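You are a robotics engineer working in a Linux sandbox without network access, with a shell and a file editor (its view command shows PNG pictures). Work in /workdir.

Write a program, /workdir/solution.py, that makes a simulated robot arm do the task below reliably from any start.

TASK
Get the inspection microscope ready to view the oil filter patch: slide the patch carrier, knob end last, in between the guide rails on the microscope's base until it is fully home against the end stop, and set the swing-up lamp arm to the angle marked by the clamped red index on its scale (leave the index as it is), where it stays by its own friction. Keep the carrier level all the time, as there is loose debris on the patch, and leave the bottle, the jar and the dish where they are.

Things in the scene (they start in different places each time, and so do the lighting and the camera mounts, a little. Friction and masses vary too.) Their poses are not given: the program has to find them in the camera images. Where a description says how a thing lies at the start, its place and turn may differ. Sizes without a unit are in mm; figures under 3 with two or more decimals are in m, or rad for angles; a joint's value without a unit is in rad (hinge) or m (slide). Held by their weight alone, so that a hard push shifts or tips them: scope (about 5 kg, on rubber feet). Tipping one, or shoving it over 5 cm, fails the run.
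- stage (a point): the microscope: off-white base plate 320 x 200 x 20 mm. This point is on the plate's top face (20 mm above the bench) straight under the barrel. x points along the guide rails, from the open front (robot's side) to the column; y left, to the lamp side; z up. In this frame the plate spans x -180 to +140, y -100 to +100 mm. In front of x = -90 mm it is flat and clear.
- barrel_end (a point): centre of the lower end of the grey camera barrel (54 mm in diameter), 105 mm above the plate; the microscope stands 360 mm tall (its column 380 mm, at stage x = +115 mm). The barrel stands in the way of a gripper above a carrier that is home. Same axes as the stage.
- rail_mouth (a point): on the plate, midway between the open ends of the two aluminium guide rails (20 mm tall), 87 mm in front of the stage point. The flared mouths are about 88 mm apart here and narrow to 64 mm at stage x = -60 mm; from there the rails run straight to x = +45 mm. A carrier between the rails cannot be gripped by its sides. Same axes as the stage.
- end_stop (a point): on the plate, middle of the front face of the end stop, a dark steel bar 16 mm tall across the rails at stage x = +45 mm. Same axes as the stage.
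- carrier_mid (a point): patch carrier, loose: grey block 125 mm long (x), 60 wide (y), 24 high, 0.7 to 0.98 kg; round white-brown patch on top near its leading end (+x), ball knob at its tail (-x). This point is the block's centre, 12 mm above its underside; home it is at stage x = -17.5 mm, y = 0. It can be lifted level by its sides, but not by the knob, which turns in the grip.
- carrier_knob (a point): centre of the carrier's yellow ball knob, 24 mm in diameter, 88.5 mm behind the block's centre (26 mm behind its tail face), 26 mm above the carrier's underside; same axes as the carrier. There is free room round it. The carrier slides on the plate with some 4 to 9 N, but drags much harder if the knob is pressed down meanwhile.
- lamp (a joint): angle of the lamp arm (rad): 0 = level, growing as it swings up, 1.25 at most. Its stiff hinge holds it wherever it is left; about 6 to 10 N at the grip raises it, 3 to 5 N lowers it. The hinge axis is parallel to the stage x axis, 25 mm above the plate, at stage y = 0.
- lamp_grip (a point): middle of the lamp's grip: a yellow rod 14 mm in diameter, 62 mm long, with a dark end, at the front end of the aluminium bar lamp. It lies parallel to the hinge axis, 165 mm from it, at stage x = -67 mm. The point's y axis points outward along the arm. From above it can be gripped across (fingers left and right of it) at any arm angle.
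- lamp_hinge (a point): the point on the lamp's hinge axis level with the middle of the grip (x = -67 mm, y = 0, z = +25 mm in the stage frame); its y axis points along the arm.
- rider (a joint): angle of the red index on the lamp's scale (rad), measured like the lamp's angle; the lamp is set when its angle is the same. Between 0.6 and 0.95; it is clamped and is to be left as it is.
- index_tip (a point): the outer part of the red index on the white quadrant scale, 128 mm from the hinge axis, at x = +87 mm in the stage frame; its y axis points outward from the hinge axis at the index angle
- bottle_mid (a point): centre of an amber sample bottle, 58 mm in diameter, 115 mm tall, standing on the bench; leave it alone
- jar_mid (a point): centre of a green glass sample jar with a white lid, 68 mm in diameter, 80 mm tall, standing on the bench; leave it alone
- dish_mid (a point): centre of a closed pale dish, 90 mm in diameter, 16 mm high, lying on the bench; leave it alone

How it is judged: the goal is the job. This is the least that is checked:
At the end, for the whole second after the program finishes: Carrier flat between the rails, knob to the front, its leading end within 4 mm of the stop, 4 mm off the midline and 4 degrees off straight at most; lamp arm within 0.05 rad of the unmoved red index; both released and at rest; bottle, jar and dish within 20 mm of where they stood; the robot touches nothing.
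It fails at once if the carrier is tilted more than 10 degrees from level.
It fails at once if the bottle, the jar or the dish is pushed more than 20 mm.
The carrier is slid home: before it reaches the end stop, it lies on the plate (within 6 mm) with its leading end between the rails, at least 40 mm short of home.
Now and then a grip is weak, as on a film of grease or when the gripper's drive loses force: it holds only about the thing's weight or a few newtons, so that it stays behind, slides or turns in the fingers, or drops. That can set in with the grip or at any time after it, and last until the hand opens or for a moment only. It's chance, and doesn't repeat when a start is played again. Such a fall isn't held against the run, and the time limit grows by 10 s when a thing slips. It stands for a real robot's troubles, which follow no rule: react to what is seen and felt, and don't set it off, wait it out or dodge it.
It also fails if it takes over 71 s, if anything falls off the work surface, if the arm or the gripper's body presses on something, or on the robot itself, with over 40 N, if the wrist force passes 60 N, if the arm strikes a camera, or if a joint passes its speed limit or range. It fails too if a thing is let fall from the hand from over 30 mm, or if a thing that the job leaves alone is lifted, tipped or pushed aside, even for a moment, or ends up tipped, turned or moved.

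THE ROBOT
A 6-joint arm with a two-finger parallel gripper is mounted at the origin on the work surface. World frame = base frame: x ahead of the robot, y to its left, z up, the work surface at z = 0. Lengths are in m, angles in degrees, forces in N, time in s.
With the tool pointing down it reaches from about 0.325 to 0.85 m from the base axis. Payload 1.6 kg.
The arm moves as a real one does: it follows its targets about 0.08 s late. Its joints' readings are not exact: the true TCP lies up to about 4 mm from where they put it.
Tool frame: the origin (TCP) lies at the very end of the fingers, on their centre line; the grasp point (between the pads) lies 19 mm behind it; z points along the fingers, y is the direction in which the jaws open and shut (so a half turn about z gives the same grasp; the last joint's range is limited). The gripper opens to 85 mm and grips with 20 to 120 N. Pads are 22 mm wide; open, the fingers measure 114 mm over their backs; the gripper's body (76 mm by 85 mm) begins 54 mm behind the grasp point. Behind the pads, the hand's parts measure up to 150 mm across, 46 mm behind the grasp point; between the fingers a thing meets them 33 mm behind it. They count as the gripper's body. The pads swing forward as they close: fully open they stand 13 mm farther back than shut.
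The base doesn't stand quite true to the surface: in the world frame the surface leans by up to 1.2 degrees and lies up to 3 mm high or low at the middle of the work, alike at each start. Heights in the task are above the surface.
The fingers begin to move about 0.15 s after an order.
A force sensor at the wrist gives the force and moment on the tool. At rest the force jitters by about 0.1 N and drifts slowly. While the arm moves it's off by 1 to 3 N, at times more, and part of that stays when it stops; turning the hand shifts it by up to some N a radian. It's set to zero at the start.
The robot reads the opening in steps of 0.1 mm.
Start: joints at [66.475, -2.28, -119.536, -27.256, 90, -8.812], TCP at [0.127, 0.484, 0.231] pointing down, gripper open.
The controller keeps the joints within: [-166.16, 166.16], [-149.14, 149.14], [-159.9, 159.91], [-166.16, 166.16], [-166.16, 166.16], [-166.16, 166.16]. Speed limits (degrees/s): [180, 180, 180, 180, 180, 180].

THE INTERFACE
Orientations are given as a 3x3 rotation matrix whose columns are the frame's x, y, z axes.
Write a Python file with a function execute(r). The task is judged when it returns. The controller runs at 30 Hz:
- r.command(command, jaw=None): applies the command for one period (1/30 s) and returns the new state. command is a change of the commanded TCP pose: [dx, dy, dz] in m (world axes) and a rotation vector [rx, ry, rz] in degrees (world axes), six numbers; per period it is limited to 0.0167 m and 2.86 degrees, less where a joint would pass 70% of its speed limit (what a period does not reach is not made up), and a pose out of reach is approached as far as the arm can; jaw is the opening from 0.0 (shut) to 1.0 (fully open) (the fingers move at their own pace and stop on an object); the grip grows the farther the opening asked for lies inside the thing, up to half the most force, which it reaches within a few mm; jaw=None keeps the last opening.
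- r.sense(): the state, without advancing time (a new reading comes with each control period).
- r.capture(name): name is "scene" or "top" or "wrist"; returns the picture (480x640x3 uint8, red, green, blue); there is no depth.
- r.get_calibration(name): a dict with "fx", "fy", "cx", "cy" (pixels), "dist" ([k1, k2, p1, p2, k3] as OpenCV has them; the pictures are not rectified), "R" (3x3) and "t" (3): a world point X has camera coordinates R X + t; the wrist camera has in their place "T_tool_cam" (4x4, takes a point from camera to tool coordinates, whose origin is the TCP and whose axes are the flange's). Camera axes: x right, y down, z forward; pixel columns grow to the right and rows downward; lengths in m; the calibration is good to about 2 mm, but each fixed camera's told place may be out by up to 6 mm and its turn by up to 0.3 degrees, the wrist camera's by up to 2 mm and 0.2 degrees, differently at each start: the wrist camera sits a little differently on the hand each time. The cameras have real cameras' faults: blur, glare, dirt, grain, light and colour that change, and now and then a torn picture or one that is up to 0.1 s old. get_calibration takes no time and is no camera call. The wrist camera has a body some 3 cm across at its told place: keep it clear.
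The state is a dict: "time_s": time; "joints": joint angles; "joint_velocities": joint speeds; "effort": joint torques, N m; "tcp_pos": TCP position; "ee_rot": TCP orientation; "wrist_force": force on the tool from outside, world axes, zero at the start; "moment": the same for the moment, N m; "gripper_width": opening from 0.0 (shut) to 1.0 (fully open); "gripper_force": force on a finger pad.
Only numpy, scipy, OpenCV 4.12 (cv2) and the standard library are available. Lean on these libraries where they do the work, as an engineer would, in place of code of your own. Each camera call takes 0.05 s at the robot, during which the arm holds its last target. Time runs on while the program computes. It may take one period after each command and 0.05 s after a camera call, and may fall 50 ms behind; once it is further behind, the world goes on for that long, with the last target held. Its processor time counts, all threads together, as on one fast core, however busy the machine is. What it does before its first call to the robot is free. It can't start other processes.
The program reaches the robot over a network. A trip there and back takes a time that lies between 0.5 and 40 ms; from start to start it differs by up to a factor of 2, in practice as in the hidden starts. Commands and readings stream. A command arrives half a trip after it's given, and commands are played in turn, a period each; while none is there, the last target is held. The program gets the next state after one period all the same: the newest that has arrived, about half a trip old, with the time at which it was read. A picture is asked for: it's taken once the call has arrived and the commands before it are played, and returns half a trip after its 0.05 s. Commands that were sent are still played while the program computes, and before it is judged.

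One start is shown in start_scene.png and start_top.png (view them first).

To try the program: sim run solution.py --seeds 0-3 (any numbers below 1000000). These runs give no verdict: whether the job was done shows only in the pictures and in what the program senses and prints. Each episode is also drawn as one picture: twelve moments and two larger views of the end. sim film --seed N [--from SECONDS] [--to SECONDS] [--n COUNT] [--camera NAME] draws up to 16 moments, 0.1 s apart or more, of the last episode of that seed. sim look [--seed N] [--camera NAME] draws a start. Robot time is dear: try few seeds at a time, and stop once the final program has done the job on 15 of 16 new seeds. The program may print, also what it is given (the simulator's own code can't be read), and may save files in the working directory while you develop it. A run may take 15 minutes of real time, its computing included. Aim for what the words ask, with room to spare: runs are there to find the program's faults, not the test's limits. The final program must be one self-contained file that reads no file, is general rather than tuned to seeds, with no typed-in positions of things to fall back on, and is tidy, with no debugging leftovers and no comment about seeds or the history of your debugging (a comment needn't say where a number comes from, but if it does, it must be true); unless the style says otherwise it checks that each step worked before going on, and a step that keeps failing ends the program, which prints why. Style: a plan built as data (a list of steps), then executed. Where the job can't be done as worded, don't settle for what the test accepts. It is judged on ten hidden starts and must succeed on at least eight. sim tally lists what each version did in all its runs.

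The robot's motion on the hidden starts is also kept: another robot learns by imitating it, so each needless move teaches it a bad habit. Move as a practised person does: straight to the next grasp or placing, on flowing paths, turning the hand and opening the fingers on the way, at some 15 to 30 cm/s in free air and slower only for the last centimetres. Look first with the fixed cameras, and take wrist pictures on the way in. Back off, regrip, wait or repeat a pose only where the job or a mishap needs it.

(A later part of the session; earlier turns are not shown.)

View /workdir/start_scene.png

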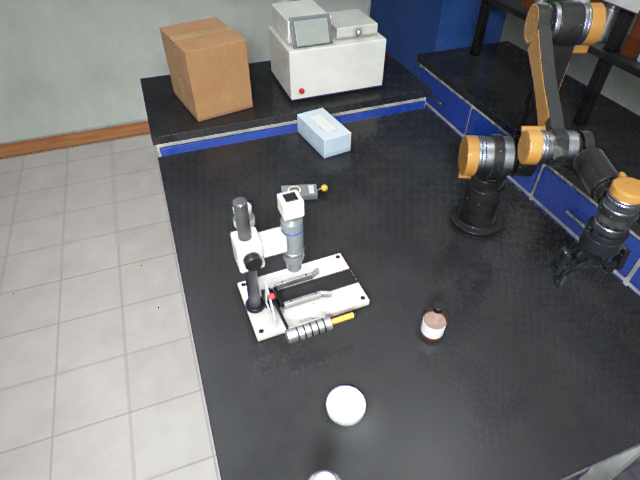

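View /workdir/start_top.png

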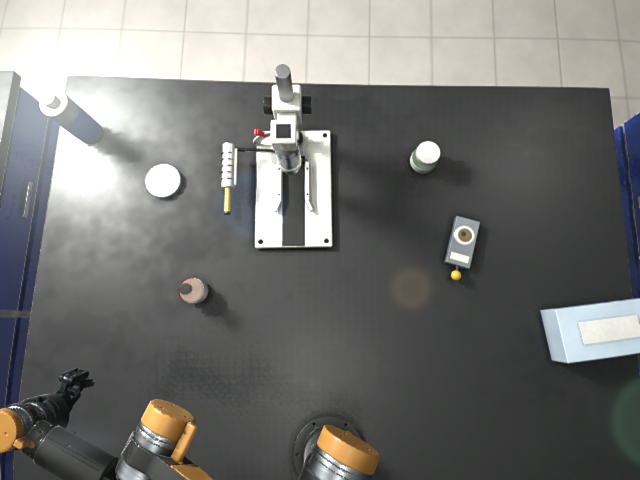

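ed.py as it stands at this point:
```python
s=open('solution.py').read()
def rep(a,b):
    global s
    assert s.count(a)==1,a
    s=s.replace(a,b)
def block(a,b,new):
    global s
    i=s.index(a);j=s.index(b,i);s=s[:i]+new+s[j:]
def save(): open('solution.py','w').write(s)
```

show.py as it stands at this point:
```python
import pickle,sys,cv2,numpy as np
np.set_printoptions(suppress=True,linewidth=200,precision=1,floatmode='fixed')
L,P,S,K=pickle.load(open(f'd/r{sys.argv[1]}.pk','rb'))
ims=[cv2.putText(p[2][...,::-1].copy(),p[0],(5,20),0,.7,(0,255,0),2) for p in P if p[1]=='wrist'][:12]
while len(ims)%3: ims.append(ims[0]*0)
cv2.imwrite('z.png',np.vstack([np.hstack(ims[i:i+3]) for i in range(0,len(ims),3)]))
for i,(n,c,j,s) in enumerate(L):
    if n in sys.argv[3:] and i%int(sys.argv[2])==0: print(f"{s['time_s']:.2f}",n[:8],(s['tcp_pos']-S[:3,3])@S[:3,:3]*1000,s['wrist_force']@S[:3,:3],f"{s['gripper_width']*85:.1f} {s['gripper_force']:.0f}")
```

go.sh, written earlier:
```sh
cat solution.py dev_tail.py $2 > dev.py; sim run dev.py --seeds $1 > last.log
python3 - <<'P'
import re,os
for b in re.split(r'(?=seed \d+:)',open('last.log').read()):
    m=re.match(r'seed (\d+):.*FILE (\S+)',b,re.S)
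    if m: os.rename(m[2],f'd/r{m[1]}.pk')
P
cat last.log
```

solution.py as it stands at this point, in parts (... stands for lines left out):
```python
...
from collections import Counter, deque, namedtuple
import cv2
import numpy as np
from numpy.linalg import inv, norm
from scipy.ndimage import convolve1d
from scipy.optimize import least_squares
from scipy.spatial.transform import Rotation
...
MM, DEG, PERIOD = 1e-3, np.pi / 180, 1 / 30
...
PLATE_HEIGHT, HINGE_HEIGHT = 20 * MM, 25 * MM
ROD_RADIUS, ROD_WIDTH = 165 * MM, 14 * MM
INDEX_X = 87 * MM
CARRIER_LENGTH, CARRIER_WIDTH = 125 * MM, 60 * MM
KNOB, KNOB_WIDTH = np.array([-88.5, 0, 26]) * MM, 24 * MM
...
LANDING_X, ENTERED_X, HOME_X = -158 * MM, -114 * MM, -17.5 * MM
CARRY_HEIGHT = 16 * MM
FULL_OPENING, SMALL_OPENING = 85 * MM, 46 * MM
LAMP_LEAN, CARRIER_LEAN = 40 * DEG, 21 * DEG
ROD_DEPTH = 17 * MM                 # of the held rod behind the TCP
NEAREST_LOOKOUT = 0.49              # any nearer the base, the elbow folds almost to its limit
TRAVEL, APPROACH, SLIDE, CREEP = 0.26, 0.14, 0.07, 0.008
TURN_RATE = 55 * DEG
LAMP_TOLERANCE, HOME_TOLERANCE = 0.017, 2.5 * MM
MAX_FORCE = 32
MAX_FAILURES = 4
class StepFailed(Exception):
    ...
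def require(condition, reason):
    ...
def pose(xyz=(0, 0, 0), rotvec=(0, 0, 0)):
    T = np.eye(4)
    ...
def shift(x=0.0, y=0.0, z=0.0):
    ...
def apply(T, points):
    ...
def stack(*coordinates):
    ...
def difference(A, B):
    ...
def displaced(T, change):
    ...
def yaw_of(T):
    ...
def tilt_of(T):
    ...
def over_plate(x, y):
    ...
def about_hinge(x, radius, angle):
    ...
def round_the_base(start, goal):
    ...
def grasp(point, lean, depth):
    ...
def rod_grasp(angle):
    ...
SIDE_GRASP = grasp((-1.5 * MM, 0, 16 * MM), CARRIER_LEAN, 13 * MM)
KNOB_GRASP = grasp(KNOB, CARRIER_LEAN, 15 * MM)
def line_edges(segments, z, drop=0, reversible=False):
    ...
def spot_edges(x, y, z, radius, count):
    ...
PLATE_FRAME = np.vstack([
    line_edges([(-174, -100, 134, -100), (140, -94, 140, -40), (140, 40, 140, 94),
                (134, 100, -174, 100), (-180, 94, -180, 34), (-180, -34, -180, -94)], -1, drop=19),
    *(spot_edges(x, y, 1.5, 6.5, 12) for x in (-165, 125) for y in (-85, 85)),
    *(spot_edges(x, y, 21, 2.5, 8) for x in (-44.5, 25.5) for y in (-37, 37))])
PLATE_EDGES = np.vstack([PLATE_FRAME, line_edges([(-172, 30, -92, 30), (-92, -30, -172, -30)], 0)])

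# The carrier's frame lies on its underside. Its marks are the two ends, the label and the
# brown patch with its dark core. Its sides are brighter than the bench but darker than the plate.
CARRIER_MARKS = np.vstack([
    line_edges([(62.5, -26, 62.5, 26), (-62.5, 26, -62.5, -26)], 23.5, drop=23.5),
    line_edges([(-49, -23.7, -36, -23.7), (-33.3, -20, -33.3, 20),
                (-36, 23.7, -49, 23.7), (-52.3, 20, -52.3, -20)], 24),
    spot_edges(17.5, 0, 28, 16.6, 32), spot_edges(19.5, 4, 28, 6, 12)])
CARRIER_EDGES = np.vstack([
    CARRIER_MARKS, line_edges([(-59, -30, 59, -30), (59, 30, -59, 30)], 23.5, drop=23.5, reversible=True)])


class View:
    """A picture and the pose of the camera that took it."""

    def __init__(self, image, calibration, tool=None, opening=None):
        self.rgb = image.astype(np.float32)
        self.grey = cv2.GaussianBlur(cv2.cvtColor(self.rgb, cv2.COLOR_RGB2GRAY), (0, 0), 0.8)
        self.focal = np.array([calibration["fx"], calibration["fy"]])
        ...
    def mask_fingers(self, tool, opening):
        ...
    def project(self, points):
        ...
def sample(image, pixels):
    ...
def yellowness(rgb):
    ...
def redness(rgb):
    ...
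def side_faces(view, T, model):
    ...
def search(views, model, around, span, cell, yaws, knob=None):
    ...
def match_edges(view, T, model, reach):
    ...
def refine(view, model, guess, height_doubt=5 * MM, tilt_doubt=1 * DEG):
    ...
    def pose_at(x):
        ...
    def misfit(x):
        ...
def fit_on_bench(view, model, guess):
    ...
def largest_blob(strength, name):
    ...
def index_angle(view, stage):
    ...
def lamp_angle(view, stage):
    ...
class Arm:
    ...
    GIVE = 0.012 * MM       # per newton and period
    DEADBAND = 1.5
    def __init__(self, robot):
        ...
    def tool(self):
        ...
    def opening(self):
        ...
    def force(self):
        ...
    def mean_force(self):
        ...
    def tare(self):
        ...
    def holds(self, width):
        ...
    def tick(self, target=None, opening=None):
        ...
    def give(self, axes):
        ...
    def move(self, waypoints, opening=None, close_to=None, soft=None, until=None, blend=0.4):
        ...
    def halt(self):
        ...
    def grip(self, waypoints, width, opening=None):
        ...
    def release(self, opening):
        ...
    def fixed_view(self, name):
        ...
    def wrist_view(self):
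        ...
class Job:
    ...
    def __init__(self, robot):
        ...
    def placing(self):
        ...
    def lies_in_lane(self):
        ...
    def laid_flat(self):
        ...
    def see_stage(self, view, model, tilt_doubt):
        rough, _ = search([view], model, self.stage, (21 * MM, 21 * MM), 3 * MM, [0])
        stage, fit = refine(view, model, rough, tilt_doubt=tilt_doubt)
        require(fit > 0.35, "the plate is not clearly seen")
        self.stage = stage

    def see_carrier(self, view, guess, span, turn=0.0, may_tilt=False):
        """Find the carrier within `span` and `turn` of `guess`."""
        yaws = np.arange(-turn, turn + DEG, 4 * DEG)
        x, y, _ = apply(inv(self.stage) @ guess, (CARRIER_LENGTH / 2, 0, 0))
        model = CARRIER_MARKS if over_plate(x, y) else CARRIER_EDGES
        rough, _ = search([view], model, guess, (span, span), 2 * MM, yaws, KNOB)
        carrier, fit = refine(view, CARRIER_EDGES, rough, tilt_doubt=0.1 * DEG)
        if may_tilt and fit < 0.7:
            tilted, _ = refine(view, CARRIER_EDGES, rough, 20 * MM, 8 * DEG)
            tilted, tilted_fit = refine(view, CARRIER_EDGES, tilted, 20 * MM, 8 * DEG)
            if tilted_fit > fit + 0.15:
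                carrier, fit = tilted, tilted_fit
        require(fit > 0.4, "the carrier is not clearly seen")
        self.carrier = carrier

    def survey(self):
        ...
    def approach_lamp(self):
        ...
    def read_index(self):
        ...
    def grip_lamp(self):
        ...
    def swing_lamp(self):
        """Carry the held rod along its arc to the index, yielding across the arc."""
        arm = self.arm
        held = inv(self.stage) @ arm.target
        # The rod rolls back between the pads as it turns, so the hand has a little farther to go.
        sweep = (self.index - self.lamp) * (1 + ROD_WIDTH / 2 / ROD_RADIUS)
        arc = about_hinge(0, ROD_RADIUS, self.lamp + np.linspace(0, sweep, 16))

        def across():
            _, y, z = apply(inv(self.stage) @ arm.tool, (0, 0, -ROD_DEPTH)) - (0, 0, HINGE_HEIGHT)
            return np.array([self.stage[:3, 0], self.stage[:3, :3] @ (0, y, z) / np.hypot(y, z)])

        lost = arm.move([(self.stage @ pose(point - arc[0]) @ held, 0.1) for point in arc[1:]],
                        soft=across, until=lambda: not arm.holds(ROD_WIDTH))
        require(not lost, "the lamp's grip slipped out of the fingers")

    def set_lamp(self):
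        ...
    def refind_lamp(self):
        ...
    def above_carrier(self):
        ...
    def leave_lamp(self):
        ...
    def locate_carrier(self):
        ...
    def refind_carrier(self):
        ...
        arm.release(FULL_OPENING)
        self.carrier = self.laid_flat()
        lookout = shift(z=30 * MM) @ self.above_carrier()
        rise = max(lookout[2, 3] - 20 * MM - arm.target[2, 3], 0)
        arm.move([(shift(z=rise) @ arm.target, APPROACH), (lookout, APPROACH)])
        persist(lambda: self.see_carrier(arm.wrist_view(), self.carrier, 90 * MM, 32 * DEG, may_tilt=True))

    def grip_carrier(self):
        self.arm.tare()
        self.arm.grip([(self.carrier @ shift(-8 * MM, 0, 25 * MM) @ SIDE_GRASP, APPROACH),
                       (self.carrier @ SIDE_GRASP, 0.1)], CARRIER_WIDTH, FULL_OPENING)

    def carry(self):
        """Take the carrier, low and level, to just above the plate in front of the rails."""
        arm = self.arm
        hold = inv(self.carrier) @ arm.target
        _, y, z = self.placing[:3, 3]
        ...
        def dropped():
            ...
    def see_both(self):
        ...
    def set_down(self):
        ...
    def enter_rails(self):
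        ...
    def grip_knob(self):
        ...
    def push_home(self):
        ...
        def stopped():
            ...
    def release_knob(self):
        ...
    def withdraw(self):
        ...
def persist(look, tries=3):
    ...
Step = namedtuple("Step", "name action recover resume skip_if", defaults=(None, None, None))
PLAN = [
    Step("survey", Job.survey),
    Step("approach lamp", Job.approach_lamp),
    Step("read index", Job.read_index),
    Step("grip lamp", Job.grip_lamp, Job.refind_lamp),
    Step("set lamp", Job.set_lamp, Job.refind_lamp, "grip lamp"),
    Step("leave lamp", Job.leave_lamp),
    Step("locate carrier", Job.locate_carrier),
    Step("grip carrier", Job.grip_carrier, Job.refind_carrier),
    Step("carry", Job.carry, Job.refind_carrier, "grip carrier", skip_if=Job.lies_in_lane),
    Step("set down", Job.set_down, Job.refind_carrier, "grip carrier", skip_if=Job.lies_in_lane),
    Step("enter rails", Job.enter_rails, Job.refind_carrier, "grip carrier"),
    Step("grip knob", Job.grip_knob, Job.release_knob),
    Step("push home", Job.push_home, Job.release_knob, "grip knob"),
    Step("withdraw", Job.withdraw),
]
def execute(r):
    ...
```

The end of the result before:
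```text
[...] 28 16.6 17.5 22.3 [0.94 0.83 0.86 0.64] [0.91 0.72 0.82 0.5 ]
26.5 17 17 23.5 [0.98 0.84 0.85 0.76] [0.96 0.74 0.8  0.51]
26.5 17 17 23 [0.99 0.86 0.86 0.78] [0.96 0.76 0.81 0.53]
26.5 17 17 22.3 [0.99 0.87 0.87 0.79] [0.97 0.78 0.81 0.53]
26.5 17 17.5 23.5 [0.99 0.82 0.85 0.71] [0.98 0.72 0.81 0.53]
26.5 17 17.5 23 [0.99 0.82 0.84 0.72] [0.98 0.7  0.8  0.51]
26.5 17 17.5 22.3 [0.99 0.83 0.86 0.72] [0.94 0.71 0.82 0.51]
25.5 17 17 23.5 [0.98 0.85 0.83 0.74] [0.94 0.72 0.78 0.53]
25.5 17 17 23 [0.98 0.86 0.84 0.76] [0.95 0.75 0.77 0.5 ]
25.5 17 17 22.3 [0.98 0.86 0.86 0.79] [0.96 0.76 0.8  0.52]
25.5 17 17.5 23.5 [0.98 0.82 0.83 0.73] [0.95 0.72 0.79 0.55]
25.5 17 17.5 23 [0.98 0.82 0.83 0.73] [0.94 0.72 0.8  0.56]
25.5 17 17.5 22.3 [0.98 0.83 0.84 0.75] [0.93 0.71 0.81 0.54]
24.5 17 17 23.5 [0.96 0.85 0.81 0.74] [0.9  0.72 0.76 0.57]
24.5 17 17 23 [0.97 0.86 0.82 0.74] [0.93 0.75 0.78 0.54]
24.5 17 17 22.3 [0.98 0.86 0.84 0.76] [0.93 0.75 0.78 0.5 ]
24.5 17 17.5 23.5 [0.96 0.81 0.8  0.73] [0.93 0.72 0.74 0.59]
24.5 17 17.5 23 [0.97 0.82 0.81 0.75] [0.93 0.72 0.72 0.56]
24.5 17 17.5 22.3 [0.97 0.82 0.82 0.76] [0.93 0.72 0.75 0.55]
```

```bash
cd /workdir; python3 - <<'E'
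from ed import *
block("CARRIER_MARKS = np.vstack","class View",'''CARRIER_MARKS = np.vstack([
    line_edges([(62.5, -26, 62.5, 26), (-62.5, 26, -62.5, -26)], 22.5, drop=22.5),
    line_edges([(-49, -23.5, -36, -23.5), (-33.5, -20, -33.5, 20),
                (-36, 23.5, -49, 23.5), (-52, 20, -52, -20)], 24),
    spot_edges(17, 0, 26, 17, 32), spot_edges(19, 4, 26, 6, 12)])
CARRIER_EDGES = np.vstack([
    CARRIER_MARKS, line_edges([(-59, -30, 59, -30), (59, 30, -59, 30)], 22.5, drop=22.5, reversible=True)])


''')
rep("require(fit > 0.4,","require(fit > 0.35,")
block("        # The rod rolls back","        arc = about_hinge",'''        # The rod rolls back between the pads as it turns, and the loaded arm trails its
        # target, so the hand has a little farther to go.
        sweep = self.index - self.lamp
        sweep += (sweep * ROD_WIDTH / 2 + np.sign(sweep) * 1.5 * MM) / ROD_RADIUS
''')
save()
E
cat > inj.py <<'E'
ST={'n':0,'done':set(),'back':None}
def FAULT(j):
    if not JOB: return j
    J=JOB[0]
    if ST['n']>0:
        if j is not None: ST['n']=0;return j
        ST['n']-=1
        return ST['back'] if ST['n']==0 else None
    k=None
    if CUR[0]=='set lamp' and (inv(J.stage)@J.arm.tool)[2,3]>.07: k,o,b='lamp',.020,.002
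    if CUR[0]=='carry':
        y=J.placing[1,3]
        if -.27<y<-.22:k,o,b='bench',.063,.048
        if -.095<y<-.06:k,o,b='plate',.063,.048
    if k and k not in ST['done']:
        ST['done'].add(k);ST['n']=12 if k=='lamp' else 5;ST['back']=b/.085;print('INJECT',k);return o/.085
    return j
E
bash go.sh 13-14 inj.py; python3 show.py 13 1
```

View /workdir/z.png

```text
seed 13: ran (29.19 s, 0.42 s of it while the program computed)
  peaks (forces smoothed over 0.04 s; joint_speed as a share of its limit): {'wrist_N': 15.05, 'joint_speed': 0.27}
  printed:
     0.00 survey         F   0 w85.0 L0.224 I0.000 S [681.   52.8  20.   -5.4  -0.1   0. ]  [0.9, 0.91, 0.72, '0.224']
     2.95 read index     F   1 w46.0 L0.224 I0.945 S [672.4  47.2  21.1  -5.4  -1.2   0.2]  [0.64]
     4.42 grip lamp      F   9 w12.3 L0.224 I0.945 S [672.4  47.2  21.1  -5.4  -1.2   0.2]  []
    INJECT lamp
     5.18 set lamp       F  15 w19.4 L0.224 I0.945 S [672.4  47.2  21.1  -5.4  -1.2   0.2]  []
    set lamp: the lamp's grip slipped out of the fingers
     5.42 R set lamp     F  10 w28.3 L0.538 I0.945 S [672.4  47.2  21.1  -5.4  -1.2   0.2]  ['0.538']
     6.58 grip lamp      F  10 w12.2 L0.538 I0.945 S [672.4  47.2  21.1  -5.4  -1.2   0.2]  []
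     7.75 set lamp       F  16 w12.0 L0.942 I0.945 S [672.4  47.2  21.1  -5.4  -1.2   0.2]  ['0.942']
    10.78 leave lamp     F  13 w85.0 L0.942 I0.945 S [672.4  47.2  21.1  -5.4  -1.2   0.2]  []
    10.92 locate carrier F   1 w85.0 P [-118.8 -425.   -13.4  -24.5    0.    -0. ]  [0.99]
    12.02 grip carrier   F  27 w58.1 P [-118.8 -425.   -13.4  -24.5    0.    -0. ]  []
    INJECT bench
    13.52 carry          F  17 w63.0 P [-148.7 -199.4   16.    -7.7   -0.1   -0.1]  []
    carry: the carrier slipped out of the fingers
    14.78 R carry        F   3 w85.0 P [-153.4 -210.8  -15.2   -8.     0.     0. ]  [0.99]
    16.13 grip carrier   F  26 w58.1 P [-153.4 -210.8  -15.2   -8.     0.     0. ]  []
    INJECT plate
    17.47 carry          F  11 w63.0 P [-160.3  -37.2   16.8    0.1   -0.1    0.2]  []
    carry: the carrier slipped out of the fingers
    18.87 R carry        F  13 w85.0 P [-165.4  -23.9    2.6    6.9    0.    -0. ]  [0.96]
    20.27 grip carrier   F  24 w58.2 P [-165.4  -23.9    2.6    6.9    0.    -0. ]  []
    20.84 carry          F  11 w57.9 P [-160.7    0.6   13.8    0.6    0.4   -0.2]  []
    21.04 both           F   9 w57.9 P [-159.4   -0.3   12.1    0.     0.1   -0.2] [672.7  44.4  22.4  -5.6  -1.1   0.4] [0.99, 0.89]
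    21.94 set down       F   9 w57.9 P [-148.8    0.1    0.7   -0.     0.    -0. ]  []
    22.95 enter rails    F   9 w75.4 P [-113.3    0.3    0.5   -0.1   -0.     0. ]  [0.83]
    24.35 grip knob      F   6 w20.7 P [-113.3    0.3    0.5   -0.1   -0.     0. ]  []
    27.08 push home      F  14 w46.0 P [-18.1   1.    0.7   1.2   0.    0. ]  [0.79]
    Done: lamp at 0.942 rad, index at 0.945 rad, carrier 0.6 mm from the stop.
    CHECK scene lamp 0.926 index 0.926
    FILE /workdir/d/run_27516.pk j3min -145.2
seed 14: ran (28.59 s, 0.4 s of it while the program computed)
  peaks (forces smoothed over 0.04 s; joint_speed as a share of its limit): {'wrist_N': 14.55, 'joint_speed': 0.33}
  printed:
     0.00 survey         F   0 w85.0 L0.262 I0.000 S [670.1  61.1  19.9   8.5  -0.1  -0. ]  [0.93, 0.91, 0.75, '0.262']
     2.92 read index     F   1 w46.0 L0.262 I0.795 S [672.9  56.4  20.9   8.6  -0.9  -0.2]  [0.69]
     4.39 grip lamp      F   7 w12.3 L0.262 I0.795 S [672.9  56.4  20.9   8.6  -0.9  -0.2]  []
    INJECT lamp
     5.09 set lamp       F  16 w18.9 L0.262 I0.795 S [672.9  56.4  20.9   8.6  -0.9  -0.2]  []
    set lamp: the lamp's grip slipped out of the fingers
     5.33 R set lamp     F   9 w27.1 L0.534 I0.795 S [672.9  56.4  20.9   8.6  -0.9  -0.2]  ['0.534']
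     6.51 grip lamp      F  10 w12.2 L0.534 I0.795 S [672.9  56.4  20.9   8.6  -0.9  -0.2]  []
     7.46 set lamp       F  14 w12.0 L0.782 I0.795 S [672.9  56.4  20.9   8.6  -0.9  -0.2]  ['0.782']
    10.29 leave lamp     F  12 w85.0 L0.782 I0.795 S [672.9  56.4  20.9   8.6  -0.9  -0.2]  []
    10.47 locate carrier F   1 w85.0 P [-271.  -322.9  -12.7    7.8    0.     0. ]  [1.0]
    11.61 grip carrier   F  11 w58.2 P [-271.  -322.9  -12.7    7.8    0.     0. ]  []
    INJECT bench
    12.64 carry          F  11 w63.0 P [-216.6 -210.3   17.2    3.9   -0.1    0.1]  []
    carry: the carrier slipped out of the fingers
    14.03 R carry        F   3 w85.0 P [-224.  -218.1  -14.6    4.8    0.     0. ]  [0.99]
    15.40 grip carrier   F  13 w58.1 P [-224.  -218.1  -14.6    4.8    0.     0. ]  []
    INJECT plate
    16.83 carry          F  10 w63.0 P [-159.4  -37.    17.6    0.    -0.1    0.3]  []
    carry: the carrier slipped out of the fingers
    18.27 R carry        F  11 w85.0 P [-166.3  -21.3    2.     8.7    0.    -0. ]  [0.98]
    19.67 grip carrier   F  11 w58.1 P [-166.3  -21.3    2.     8.7    0.    -0. ]  []
    20.27 carry          F  10 w58.1 P [-159.8    0.9   14.9    0.6    0.3   -0.2]  []
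    20.55 both           F   9 w58.1 P [-159.4   -0.9   14.     0.4   -0.1   -0.1] [674.   53.6  21.    8.1  -0.8   0. ] [0.96, 0.92]
    21.35 set down       F   9 w58.1 P [-149.1    0.6    1.    -0.    -0.    -0. ]  []
    22.39 enter rails    F   8 w75.0 P [-113.7    0.7    0.6   -0.5   -0.     0. ]  [0.89]
    23.79 grip knob      F   6 w20.7 P [-113.7    0.7    0.6   -0.5   -0.     0. ]  []
    26.48 push home      F  14 w44.8 P [-17.1  -0.2   0.3  -0.3   0.   -0. ]  [0.84]
    Done: lamp at 0.782 rad, index at 0.795 rad, carrier -0.4 mm from the stop.
    CHECK scene lamp 0.778 index 0.788
    FILE /workdir/d/run_27517.pk j3min -149.7
seed 13 drawn, picture: /workdir/pics/film_33_13.png
seed 14 drawn, picture: /workdir/pics/film_33_14.png
2 run
```

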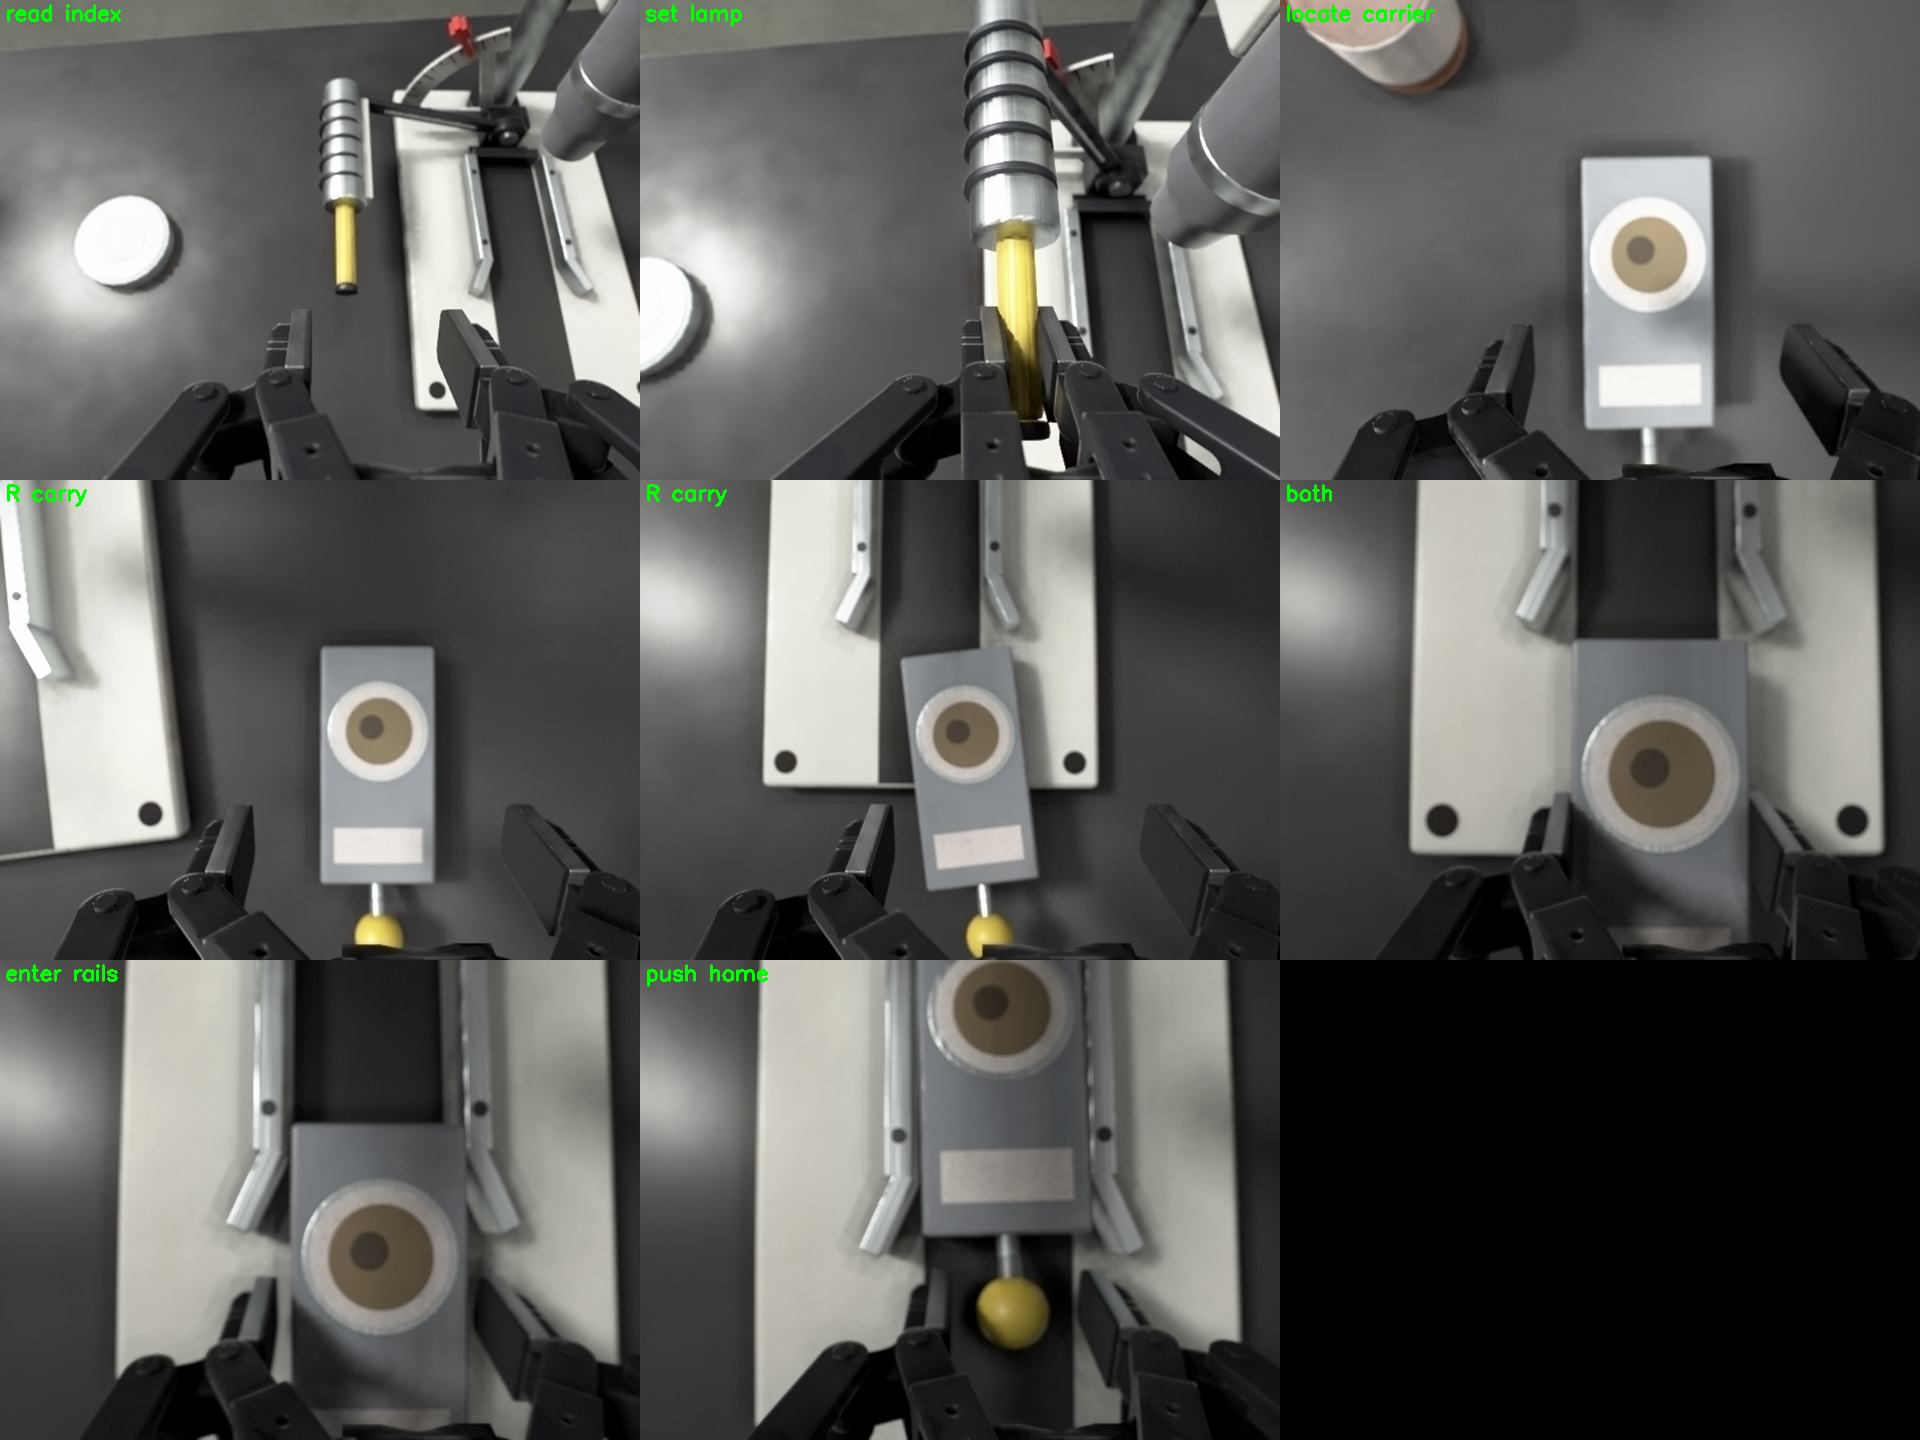

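```bash
cd /workdir; python3 - <<'E'
from ed import *
rep("""    def grip_carrier(self):
""","""    def grip_carrier(self):
        finger_backs = apply(self.placing, [(0, -57 * MM, 0), (0, 57 * MM, 0)])
        require(not any(over_plate(x, y) and z < -8 * MM for x, y, z in finger_backs),
                "the carrier lies too close beside the plate for the fingers")
""")
save()
E
sed -n '/^# -* motion/,$p' solution.py; awk 'length>112' solution.py; python3 -m pyflakes solution.py 2>&1 | head
```

```text
# ---------------------------------------------------------------- motion

class Arm:
    """Smooth, force-aware moves of the hand."""

    GIVE = 0.012 * MM       # per newton and period
    DEADBAND = 1.5

    def __init__(self, robot):
        self.robot = robot
        self.state = robot.sense()
        self.target = self.tool
        self.forces = deque([np.zeros(3)], maxlen=3)
        self.zero = np.zeros(3)

    @property
    def tool(self):
        T = pose(self.state["tcp_pos"])
        T[:3, :3] = self.state["ee_rot"]
        return T

    @property
    def opening(self):
        return self.state["gripper_width"] * FULL_OPENING

    @property
    def force(self):
        return self.forces[-1] - self.zero

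    @property
    def mean_force(self):
        return np.mean(self.forces, 0) - self.zero

    def tare(self):
        self.zero = np.mean(self.forces, 0)

    def holds(self, width):
        return width - 6 * MM < self.opening < width + 4 * MM

    def tick(self, target=None, opening=None):
        """Command one period."""
        target = self.target if target is None else target
        step = difference(target, self.target)
        jaw = None if opening is None else opening / FULL_OPENING
        self.state = self.robot.command(np.r_[step[:3], step[3:] / DEG], jaw)
        self.target = target
        self.forces.append(np.array(self.state["wrist_force"]))

    def give(self, axes):
        """One period's displacement that yields to the force along `axes`."""
        load = np.clip(axes @ self.force, -12, 12)
        return self.GIVE * (load - np.clip(load, -self.DEADBAND, self.DEADBAND)) @ axes

    def move(self, waypoints, opening=None, close_to=None, soft=None, until=None, blend=0.4):
        """Flow through (pose, speed) waypoints; True if `until()` ended the move.

        The fingers go to `opening` on the way and start for `close_to` on arrival.
        The hand yields to forces along the axes that `soft()` returns.
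        """
        start = self.target
        knots, times = [np.zeros(6)], [0.0]
        for goal, speed in waypoints:
            knots.append(difference(goal, start))
            leg = knots[-1] - knots[-2]
            times.append(times[-1] + max(norm(leg[:3]) / speed, norm(leg[3:]) / TURN_RATE, 1e-3))
        half = round(blend / 2 / PERIOD)
        clock = np.arange(1 - half, times[-1] / PERIOD + half) * PERIOD
        window = np.hanning(2 * half + 1)
        path = convolve1d(stack(*(np.interp(clock, times, k) for k in np.transpose(knots))),
                          window / window.sum(), axis=0, mode="nearest")[1:]
        yielded = np.zeros(3)
        force_limit = max(MAX_FORCE, norm(self.force) + 5)
        for i, step in enumerate(path):
            if soft:
                yielded += self.give(soft())
            if close_to is not None and len(path) - i <= 6:
                opening = close_to
            self.tick(pose(yielded) @ displaced(start, step), opening)
            if norm(self.force) > force_limit:
                self.halt()
                raise StepFailed("the hand met an obstacle")
            if until and until():
                return True
        return False

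    def halt(self):
        """Take back the lead that the target has over the hand."""
        lead = self.target[:3, 3] - self.tool[:3, 3]
        count = int(norm(lead) / (10 * MM)) + 1
        for _ in range(count):
            self.tick(pose(-lead / count) @ self.target)

    def grip(self, waypoints, width, opening=None):
        """Go to a thing and close on it, letting it centre the hand."""
        self.move(waypoints, opening, close_to=max(width - 12 * MM, 0))
        openings = deque(maxlen=3)
        for _ in range(50):
            self.tick(pose(self.give(np.eye(3))) @ self.target)
            openings.append(self.opening)
            if len(openings) == 3 and np.ptp(openings) < 0.3 * MM and self.opening < width + 4 * MM:
                break
        require(self.holds(width), f"the fingers closed to {self.opening / MM:.0f} mm")

    def release(self, opening):
        """Start opening, and wait until the fingers are free."""
        free = min(self.opening + 6 * MM, opening - 2 * MM)
        for _ in range(30):
            self.tick(opening=opening)
            if self.opening >= free:
                return
        raise StepFailed("the fingers don't open")

    def fixed_view(self, name):
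        return View(self.robot.capture(name), self.robot.get_calibration(name))

    def wrist_view(self):
        """A wrist picture, taken once the arm has caught up with its target."""
        for _ in range(10):
            if np.abs(self.state["joint_velocities"]).max() < 1.0:
                break
            self.tick()
        image = self.robot.capture("wrist")
        self.state = self.robot.sense()
        self.target = self.tool
        return View(image, self.robot.get_calibration("wrist"), self.tool, self.opening)


# ---------------------------------------------------------------- the job

class Job:
    """The steps, and what they have learned about the scene."""

    def __init__(self, robot):
        self.arm = Arm(robot)
        self.stage = self.carrier = None        # poses in the world
        self.lamp = self.index = None           # angles
        self.side_stage = None                  # the stage as the scene camera has it

    @property
    def placing(self):
        """The carrier's pose in the stage frame."""
        return inv(self.stage) @ self.carrier

    def lies_in_lane(self):
        """Whether the carrier lies on the plate, lined up with the rails."""
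        x, y, z = self.placing[:3, 3]
        return x > -170 * MM and abs(y) < 4 * MM and z < 4 * MM and abs(yaw_of(self.placing)) < 3 * DEG

    def laid_flat(self):
        """Where the carrier would be if it lay flat on whatever is below it."""
        x, y, _ = self.placing[:3, 3]
        z = 0 if over_plate(x, y) else -PLATE_HEIGHT
        return self.stage @ pose((x, y, z), (0, 0, yaw_of(self.placing)))

    def see_stage(self, view, model, tilt_doubt):
        rough, _ = search([view], model, self.stage, (21 * MM, 21 * MM), 3 * MM, [0])
        stage, fit = refine(view, model, rough, tilt_doubt=tilt_doubt)
        require(fit > 0.35, "the plate is not clearly seen")
        self.stage = stage

    def see_carrier(self, view, guess, span, turn=0.0, may_tilt=False):
        """Find the carrier within `span` and `turn` of `guess`."""
        yaws = np.arange(-turn, turn + DEG, 4 * DEG)
        x, y, _ = apply(inv(self.stage) @ guess, (CARRIER_LENGTH / 2, 0, 0))
        model = CARRIER_MARKS if over_plate(x, y) else CARRIER_EDGES
        rough, _ = search([view], model, guess, (span, span), 2 * MM, yaws, KNOB)
        carrier, fit = refine(view, CARRIER_EDGES, rough, tilt_doubt=0.1 * DEG)
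        if may_tilt and fit < 0.7:
            tilted, _ = refine(view, CARRIER_EDGES, rough, 20 * MM, 8 * DEG)
            tilted, tilted_fit = refine(view, CARRIER_EDGES, tilted, 20 * MM, 8 * DEG)
            if tilted_fit > fit + 0.15:
                carrier, fit = tilted, tilted_fit
        require(fit > 0.35, "the carrier is not clearly seen")
        self.carrier = carrier

    def survey(self):
        """Find the microscope, its lamp and index, and the carrier with the fixed cameras."""
        top, side = views = [self.arm.fixed_view(name) for name in ("top", "scene")]
        stage, score = search(views, PLATE_EDGES, shift(0.62, 0, PLATE_HEIGHT), (0.2, 0.35),
                              4 * MM, np.arange(-36, 37, 3) * DEG)
        require(score > 0.25, "the microscope is not found")
        carrier, score = search(views, CARRIER_EDGES, shift(0.52), (0.22, 0.55),
                                4 * MM, np.arange(-70, 71, 5) * DEG, KNOB)
        require(score > 0.35, "the carrier is not found")

        # The cameras disagree by some millimetres, so each picture is fitted by itself.
        self.stage = fit_on_bench(top, PLATE_EDGES, stage)
        self.carrier = fit_on_bench(top, CARRIER_EDGES, carrier)
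        self.side_stage = fit_on_bench(side, PLATE_EDGES, stage)
        self.lamp = lamp_angle(side, self.side_stage)

    def approach_lamp(self):
        """Come in from where the wrist camera sees the plate and the scale."""
        lookout = self.stage @ grasp(np.array([-165, 155, 200]) * MM, LAMP_LEAN + 2 * DEG, 0)
        lookout[:2, 3] *= max(1, NEAREST_LOOKOUT / norm(lookout[:2, 3]))
        path = [(T, TRAVEL) for T in round_the_base(self.arm.target, lookout)]
        self.arm.move(path, SMALL_OPENING, blend=0.5)

    def read_index(self):
        view = self.arm.wrist_view()
        self.arm.tare()
        self.see_stage(view, PLATE_EDGES, 1 * DEG)
        self.index = index_angle(view, self.stage)

    def grip_lamp(self):
        at_rod = rod_grasp(self.lamp)
        self.arm.grip([(self.stage @ shift(-22 * MM, 0, 35 * MM) @ at_rod, TRAVEL),
                       (self.stage @ at_rod, APPROACH)], ROD_WIDTH, SMALL_OPENING)

    def swing_lamp(self):
        """Carry the held rod along its arc to the index, yielding across the arc."""
        arm = self.arm
        held = inv(self.stage) @ arm.target
        # The rod rolls back between the pads as it turns, and the loaded arm trails its
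        # target, so the hand has a little farther to go.
        sweep = self.index - self.lamp
        sweep += (sweep * ROD_WIDTH / 2 + np.sign(sweep) * 1.5 * MM) / ROD_RADIUS
        arc = about_hinge(0, ROD_RADIUS, self.lamp + np.linspace(0, sweep, 16))

        def across():
            _, y, z = apply(inv(self.stage) @ arm.tool, (0, 0, -ROD_DEPTH)) - (0, 0, HINGE_HEIGHT)
            return np.array([self.stage[:3, 0], self.stage[:3, :3] @ (0, y, z) / np.hypot(y, z)])

        lost = arm.move([(self.stage @ pose(point - arc[0]) @ held, 0.1) for point in arc[1:]],
                        soft=across, until=lambda: not arm.holds(ROD_WIDTH))
        require(not lost, "the lamp's grip slipped out of the fingers")

    def set_lamp(self):
        """Swing the lamp to the index, see where it stands, and trim if need be."""
        for _ in range(4):
            self.swing_lamp()
            self.lamp = persist(lambda: lamp_angle(self.arm.wrist_view(), self.stage))
            if abs(self.lamp - self.index) < LAMP_TOLERANCE:
                return
            require(abs(self.lamp - self.index) < 0.08, "the lamp stayed behind")
        raise StepFailed("the lamp doesn't follow the hand")

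    def refind_lamp(self):
        """After a mishap: let go and see where the lamp stands."""
        self.arm.release(SMALL_OPENING)
        self.lamp = persist(lambda: lamp_angle(self.arm.fixed_view("scene"), self.side_stage))

    def above_carrier(self):
        return self.carrier @ shift(-20 * MM, 0, 60 * MM) @ SIDE_GRASP

    def leave_lamp(self):
        """Let go, draw the fingers off the end of the rod and cross to the carrier."""
        self.arm.release(SMALL_OPENING)
        clear = self.stage @ shift(-70 * MM, 0, 30 * MM) @ rod_grasp(self.lamp)
        self.arm.move([(clear, 0.18), (self.above_carrier(), TRAVEL)], FULL_OPENING)

    def locate_carrier(self):
        self.see_carrier(self.arm.wrist_view(), self.laid_flat(), 24 * MM, 4 * DEG)

    def refind_carrier(self):
        """After a mishap: let go, rise and see where the carrier lies."""
        arm = self.arm
        if arm.holds(CARRIER_WIDTH) and arm.mean_force[2] < -3:
            arm.move([(shift(z=-45 * MM) @ arm.target, 2 * CREEP)], until=lambda: arm.force[2] > 0)
            arm.halt()
        arm.release(FULL_OPENING)
        self.carrier = self.laid_flat()
        lookout = shift(z=30 * MM) @ self.above_carrier()
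        rise = max(lookout[2, 3] - 20 * MM - arm.target[2, 3], 0)
        arm.move([(shift(z=rise) @ arm.target, APPROACH), (lookout, APPROACH)])
        persist(lambda: self.see_carrier(arm.wrist_view(), self.carrier, 90 * MM, 32 * DEG, may_tilt=True))

    def grip_carrier(self):
        finger_backs = apply(self.placing, [(0, -57 * MM, 0), (0, 57 * MM, 0)])
        require(not any(over_plate(x, y) and z < -8 * MM for x, y, z in finger_backs),
                "the carrier lies too close beside the plate for the fingers")
        self.arm.tare()
        self.arm.grip([(self.carrier @ shift(-8 * MM, 0, 25 * MM) @ SIDE_GRASP, APPROACH),
                       (self.carrier @ SIDE_GRASP, 0.1)], CARRIER_WIDTH, FULL_OPENING)

    def carry(self):
        """Take the carrier, low and level, to just above the plate in front of the rails."""
        arm = self.arm
        hold = inv(self.carrier) @ arm.target
        _, y, z = self.placing[:3, 3]
        path = [(self.carrier @ shift(z=max(CARRY_HEIGHT - z, 5 * MM)) @ hold, APPROACH)]
        if abs(y) > 120 * MM:
            path.append((self.stage @ shift(LANDING_X - 6 * MM, np.sign(y) * 95 * MM, CARRY_HEIGHT) @ hold, 0.22))
        path.append((self.stage @ shift(LANDING_X, 0, CARRY_HEIGHT) @ hold, 0.18))
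        airborne = arm.tool[2, 3] + 8 * MM
        loads = []

        def dropped():
            self.carrier = arm.tool @ inv(hold)
            if arm.tool[2, 3] > airborne:
                loads.append(-arm.force[2])
            return not arm.holds(CARRIER_WIDTH) or (len(loads) >= 4 and max(loads[-4:]) < 3)

        require(not arm.move(path, until=dropped), "the carrier slipped out of the fingers")

    def see_both(self):
        view = self.arm.wrist_view()
        self.see_stage(view, PLATE_FRAME, 0.2 * DEG)
        self.see_carrier(view, self.arm.tool @ inv(SIDE_GRASP), 10 * MM, may_tilt=True)

    def set_down(self):
        """Line the carrier up with the rails and lower it until the plate takes its weight."""
        arm = self.arm
        persist(self.see_both)
        require(tilt_of(self.placing) < 4 * DEG, "the carrier turned in the fingers")
        hold = inv(self.carrier) @ arm.target
        hanging = arm.mean_force[2]
        landed = arm.move([(self.stage @ shift(LANDING_X + 8 * MM, 0, 3 * MM) @ hold, SLIDE),
                           (self.stage @ shift(LANDING_X + 8 * MM, 0, -5 * MM) @ hold, CREEP)],
                          until=lambda: arm.force[2] > hanging + 4, blend=0.25)
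        arm.halt()
        self.carrier = arm.target @ inv(hold)
        require(landed and arm.holds(CARRIER_WIDTH), "the carrier did not land in the fingers")

    def enter_rails(self):
        """Slide the carrier's nose between the rails, as far as the fingers can go, and let go."""
        arm = self.arm
        hold = inv(self.carrier) @ arm.target
        entered = self.stage @ shift(ENTERED_X, 0, self.placing[2, 3])
        arm.move([(entered @ hold, SLIDE)], soft=lambda: self.stage[:3, 1:3].T, blend=0.3)
        self.carrier = entered
        arm.release(76 * MM)
        persist(lambda: self.see_carrier(arm.wrist_view(), self.laid_flat(), 40 * MM))
        x, y, _ = apply(self.placing, (CARRIER_LENGTH / 2, 0, 0))
        require(x > -75 * MM and abs(y) < 6 * MM, "the carrier's nose is not between the rails")

    def grip_knob(self):
        self.arm.tare()
        self.arm.grip([(self.carrier @ KNOB_GRASP, APPROACH)], KNOB_WIDTH)

    def push_home(self):
        """Push by the knob, without bearing down on it, until the stop is felt; let go and look."""
        arm = self.arm
        forward, start = self.stage[:3, 0], arm.target
        distance = HOME_X - self.placing[0, 3]
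        hold = inv(self.carrier) @ start
        drags = [6.0]

        def stopped():
            self.carrier = arm.tool @ inv(hold)
            push = -arm.force @ forward
            if self.placing[0, 3] < HOME_X - 4 * MM:
                drags.append(push)
                return not arm.holds(KNOB_WIDTH)
            return push > np.median(drags) + 6 or not arm.holds(KNOB_WIDTH)

        felt = arm.move([(pose(forward * max(distance - 5 * MM, 0)) @ start, SLIDE),
                         (pose(forward * (distance + 5 * MM)) @ start, CREEP)],
                        soft=lambda: self.stage[:3, 1:3].T, until=stopped, blend=0.3)
        arm.halt()
        require(felt and arm.holds(KNOB_WIDTH), "the knob slipped before the end stop was felt")
        self.release_knob()
        x, y, _ = self.placing[:3, 3]
        require(x > HOME_X - HOME_TOLERANCE and abs(y) < 4 * MM,
                f"the carrier is {(HOME_X - x) / MM:.1f} mm short and {y / MM:.1f} mm aside")

    def release_knob(self):
        """Let go and see where the carrier lies."""
        self.arm.release(max(SMALL_OPENING, self.arm.opening))
        persist(lambda: self.see_carrier(self.arm.wrist_view(), self.laid_flat(), 24 * MM))

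    def withdraw(self):
        self.arm.move([(self.arm.target @ shift(z=-70 * MM), 0.18)])
        require(norm(self.arm.mean_force) < 5, "the hand still touches something")


def persist(look, tries=3):
    """Repeat a look that a faulty picture may have spoilt."""
    for _ in range(tries - 1):
        try:
            return look()
        except StepFailed:
            pass
    return look()


# When a step fails, its `recover` action runs and the plan goes on at step `resume`
# (by default the same one). A step is left out where `skip_if` holds.
Step = namedtuple("Step", "name action recover resume skip_if", defaults=(None, None, None))

PLAN = [
    Step("survey", Job.survey),
    Step("approach lamp", Job.approach_lamp),
    Step("read index", Job.read_index),
    Step("grip lamp", Job.grip_lamp, Job.refind_lamp),
    Step("set lamp", Job.set_lamp, Job.refind_lamp, "grip lamp"),
    Step("leave lamp", Job.leave_lamp),
    Step("locate carrier", Job.locate_carrier),
    Step("grip carrier", Job.grip_carrier, Job.refind_carrier),
    Step("carry", Job.carry, Job.refind_carrier, "grip carrier", skip_if=Job.lies_in_lane),
    Step("set down", Job.set_down, Job.refind_carrier, "grip carrier", skip_if=Job.lies_in_lane),
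    Step("enter rails", Job.enter_rails, Job.refind_carrier, "grip carrier"),
    Step("grip knob", Job.grip_knob, Job.release_knob),
    Step("push home", Job.push_home, Job.release_knob, "grip knob"),
    Step("withdraw", Job.withdraw),
]


def execute(r):
    job = Job(r)
    names = [step.name for step in PLAN]
    failures = Counter()
    position, recover = 0, None
    while position < len(PLAN):
        step = PLAN[position]
        try:
            if recover:
                recover(job)
            if not (step.skip_if and step.skip_if(job)):
                step.action(job)
            position, recover = position + 1, None
        except StepFailed as reason:
            failures[step.name] += 1
            print(f"{step.name}: {reason}")
            if failures[step.name] >= MAX_FAILURES:
                print(f"Giving up: '{step.name}' failed {MAX_FAILURES} times.")
                return
            position, recover = names.index(step.resume or step.name), step.recover
    print(f"Done: lamp at {job.lamp:.3f} rad, index at {job.index:.3f} rad, "
          f"carrier {(HOME_X - job.placing[0, 3]) / MM:.1f} mm from the stop.")
            path.append((self.stage @ shift(LANDING_X - 6 * MM, np.sign(y) * 95 * MM, CARRY_HEIGHT) @ hold, 0.22))
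```

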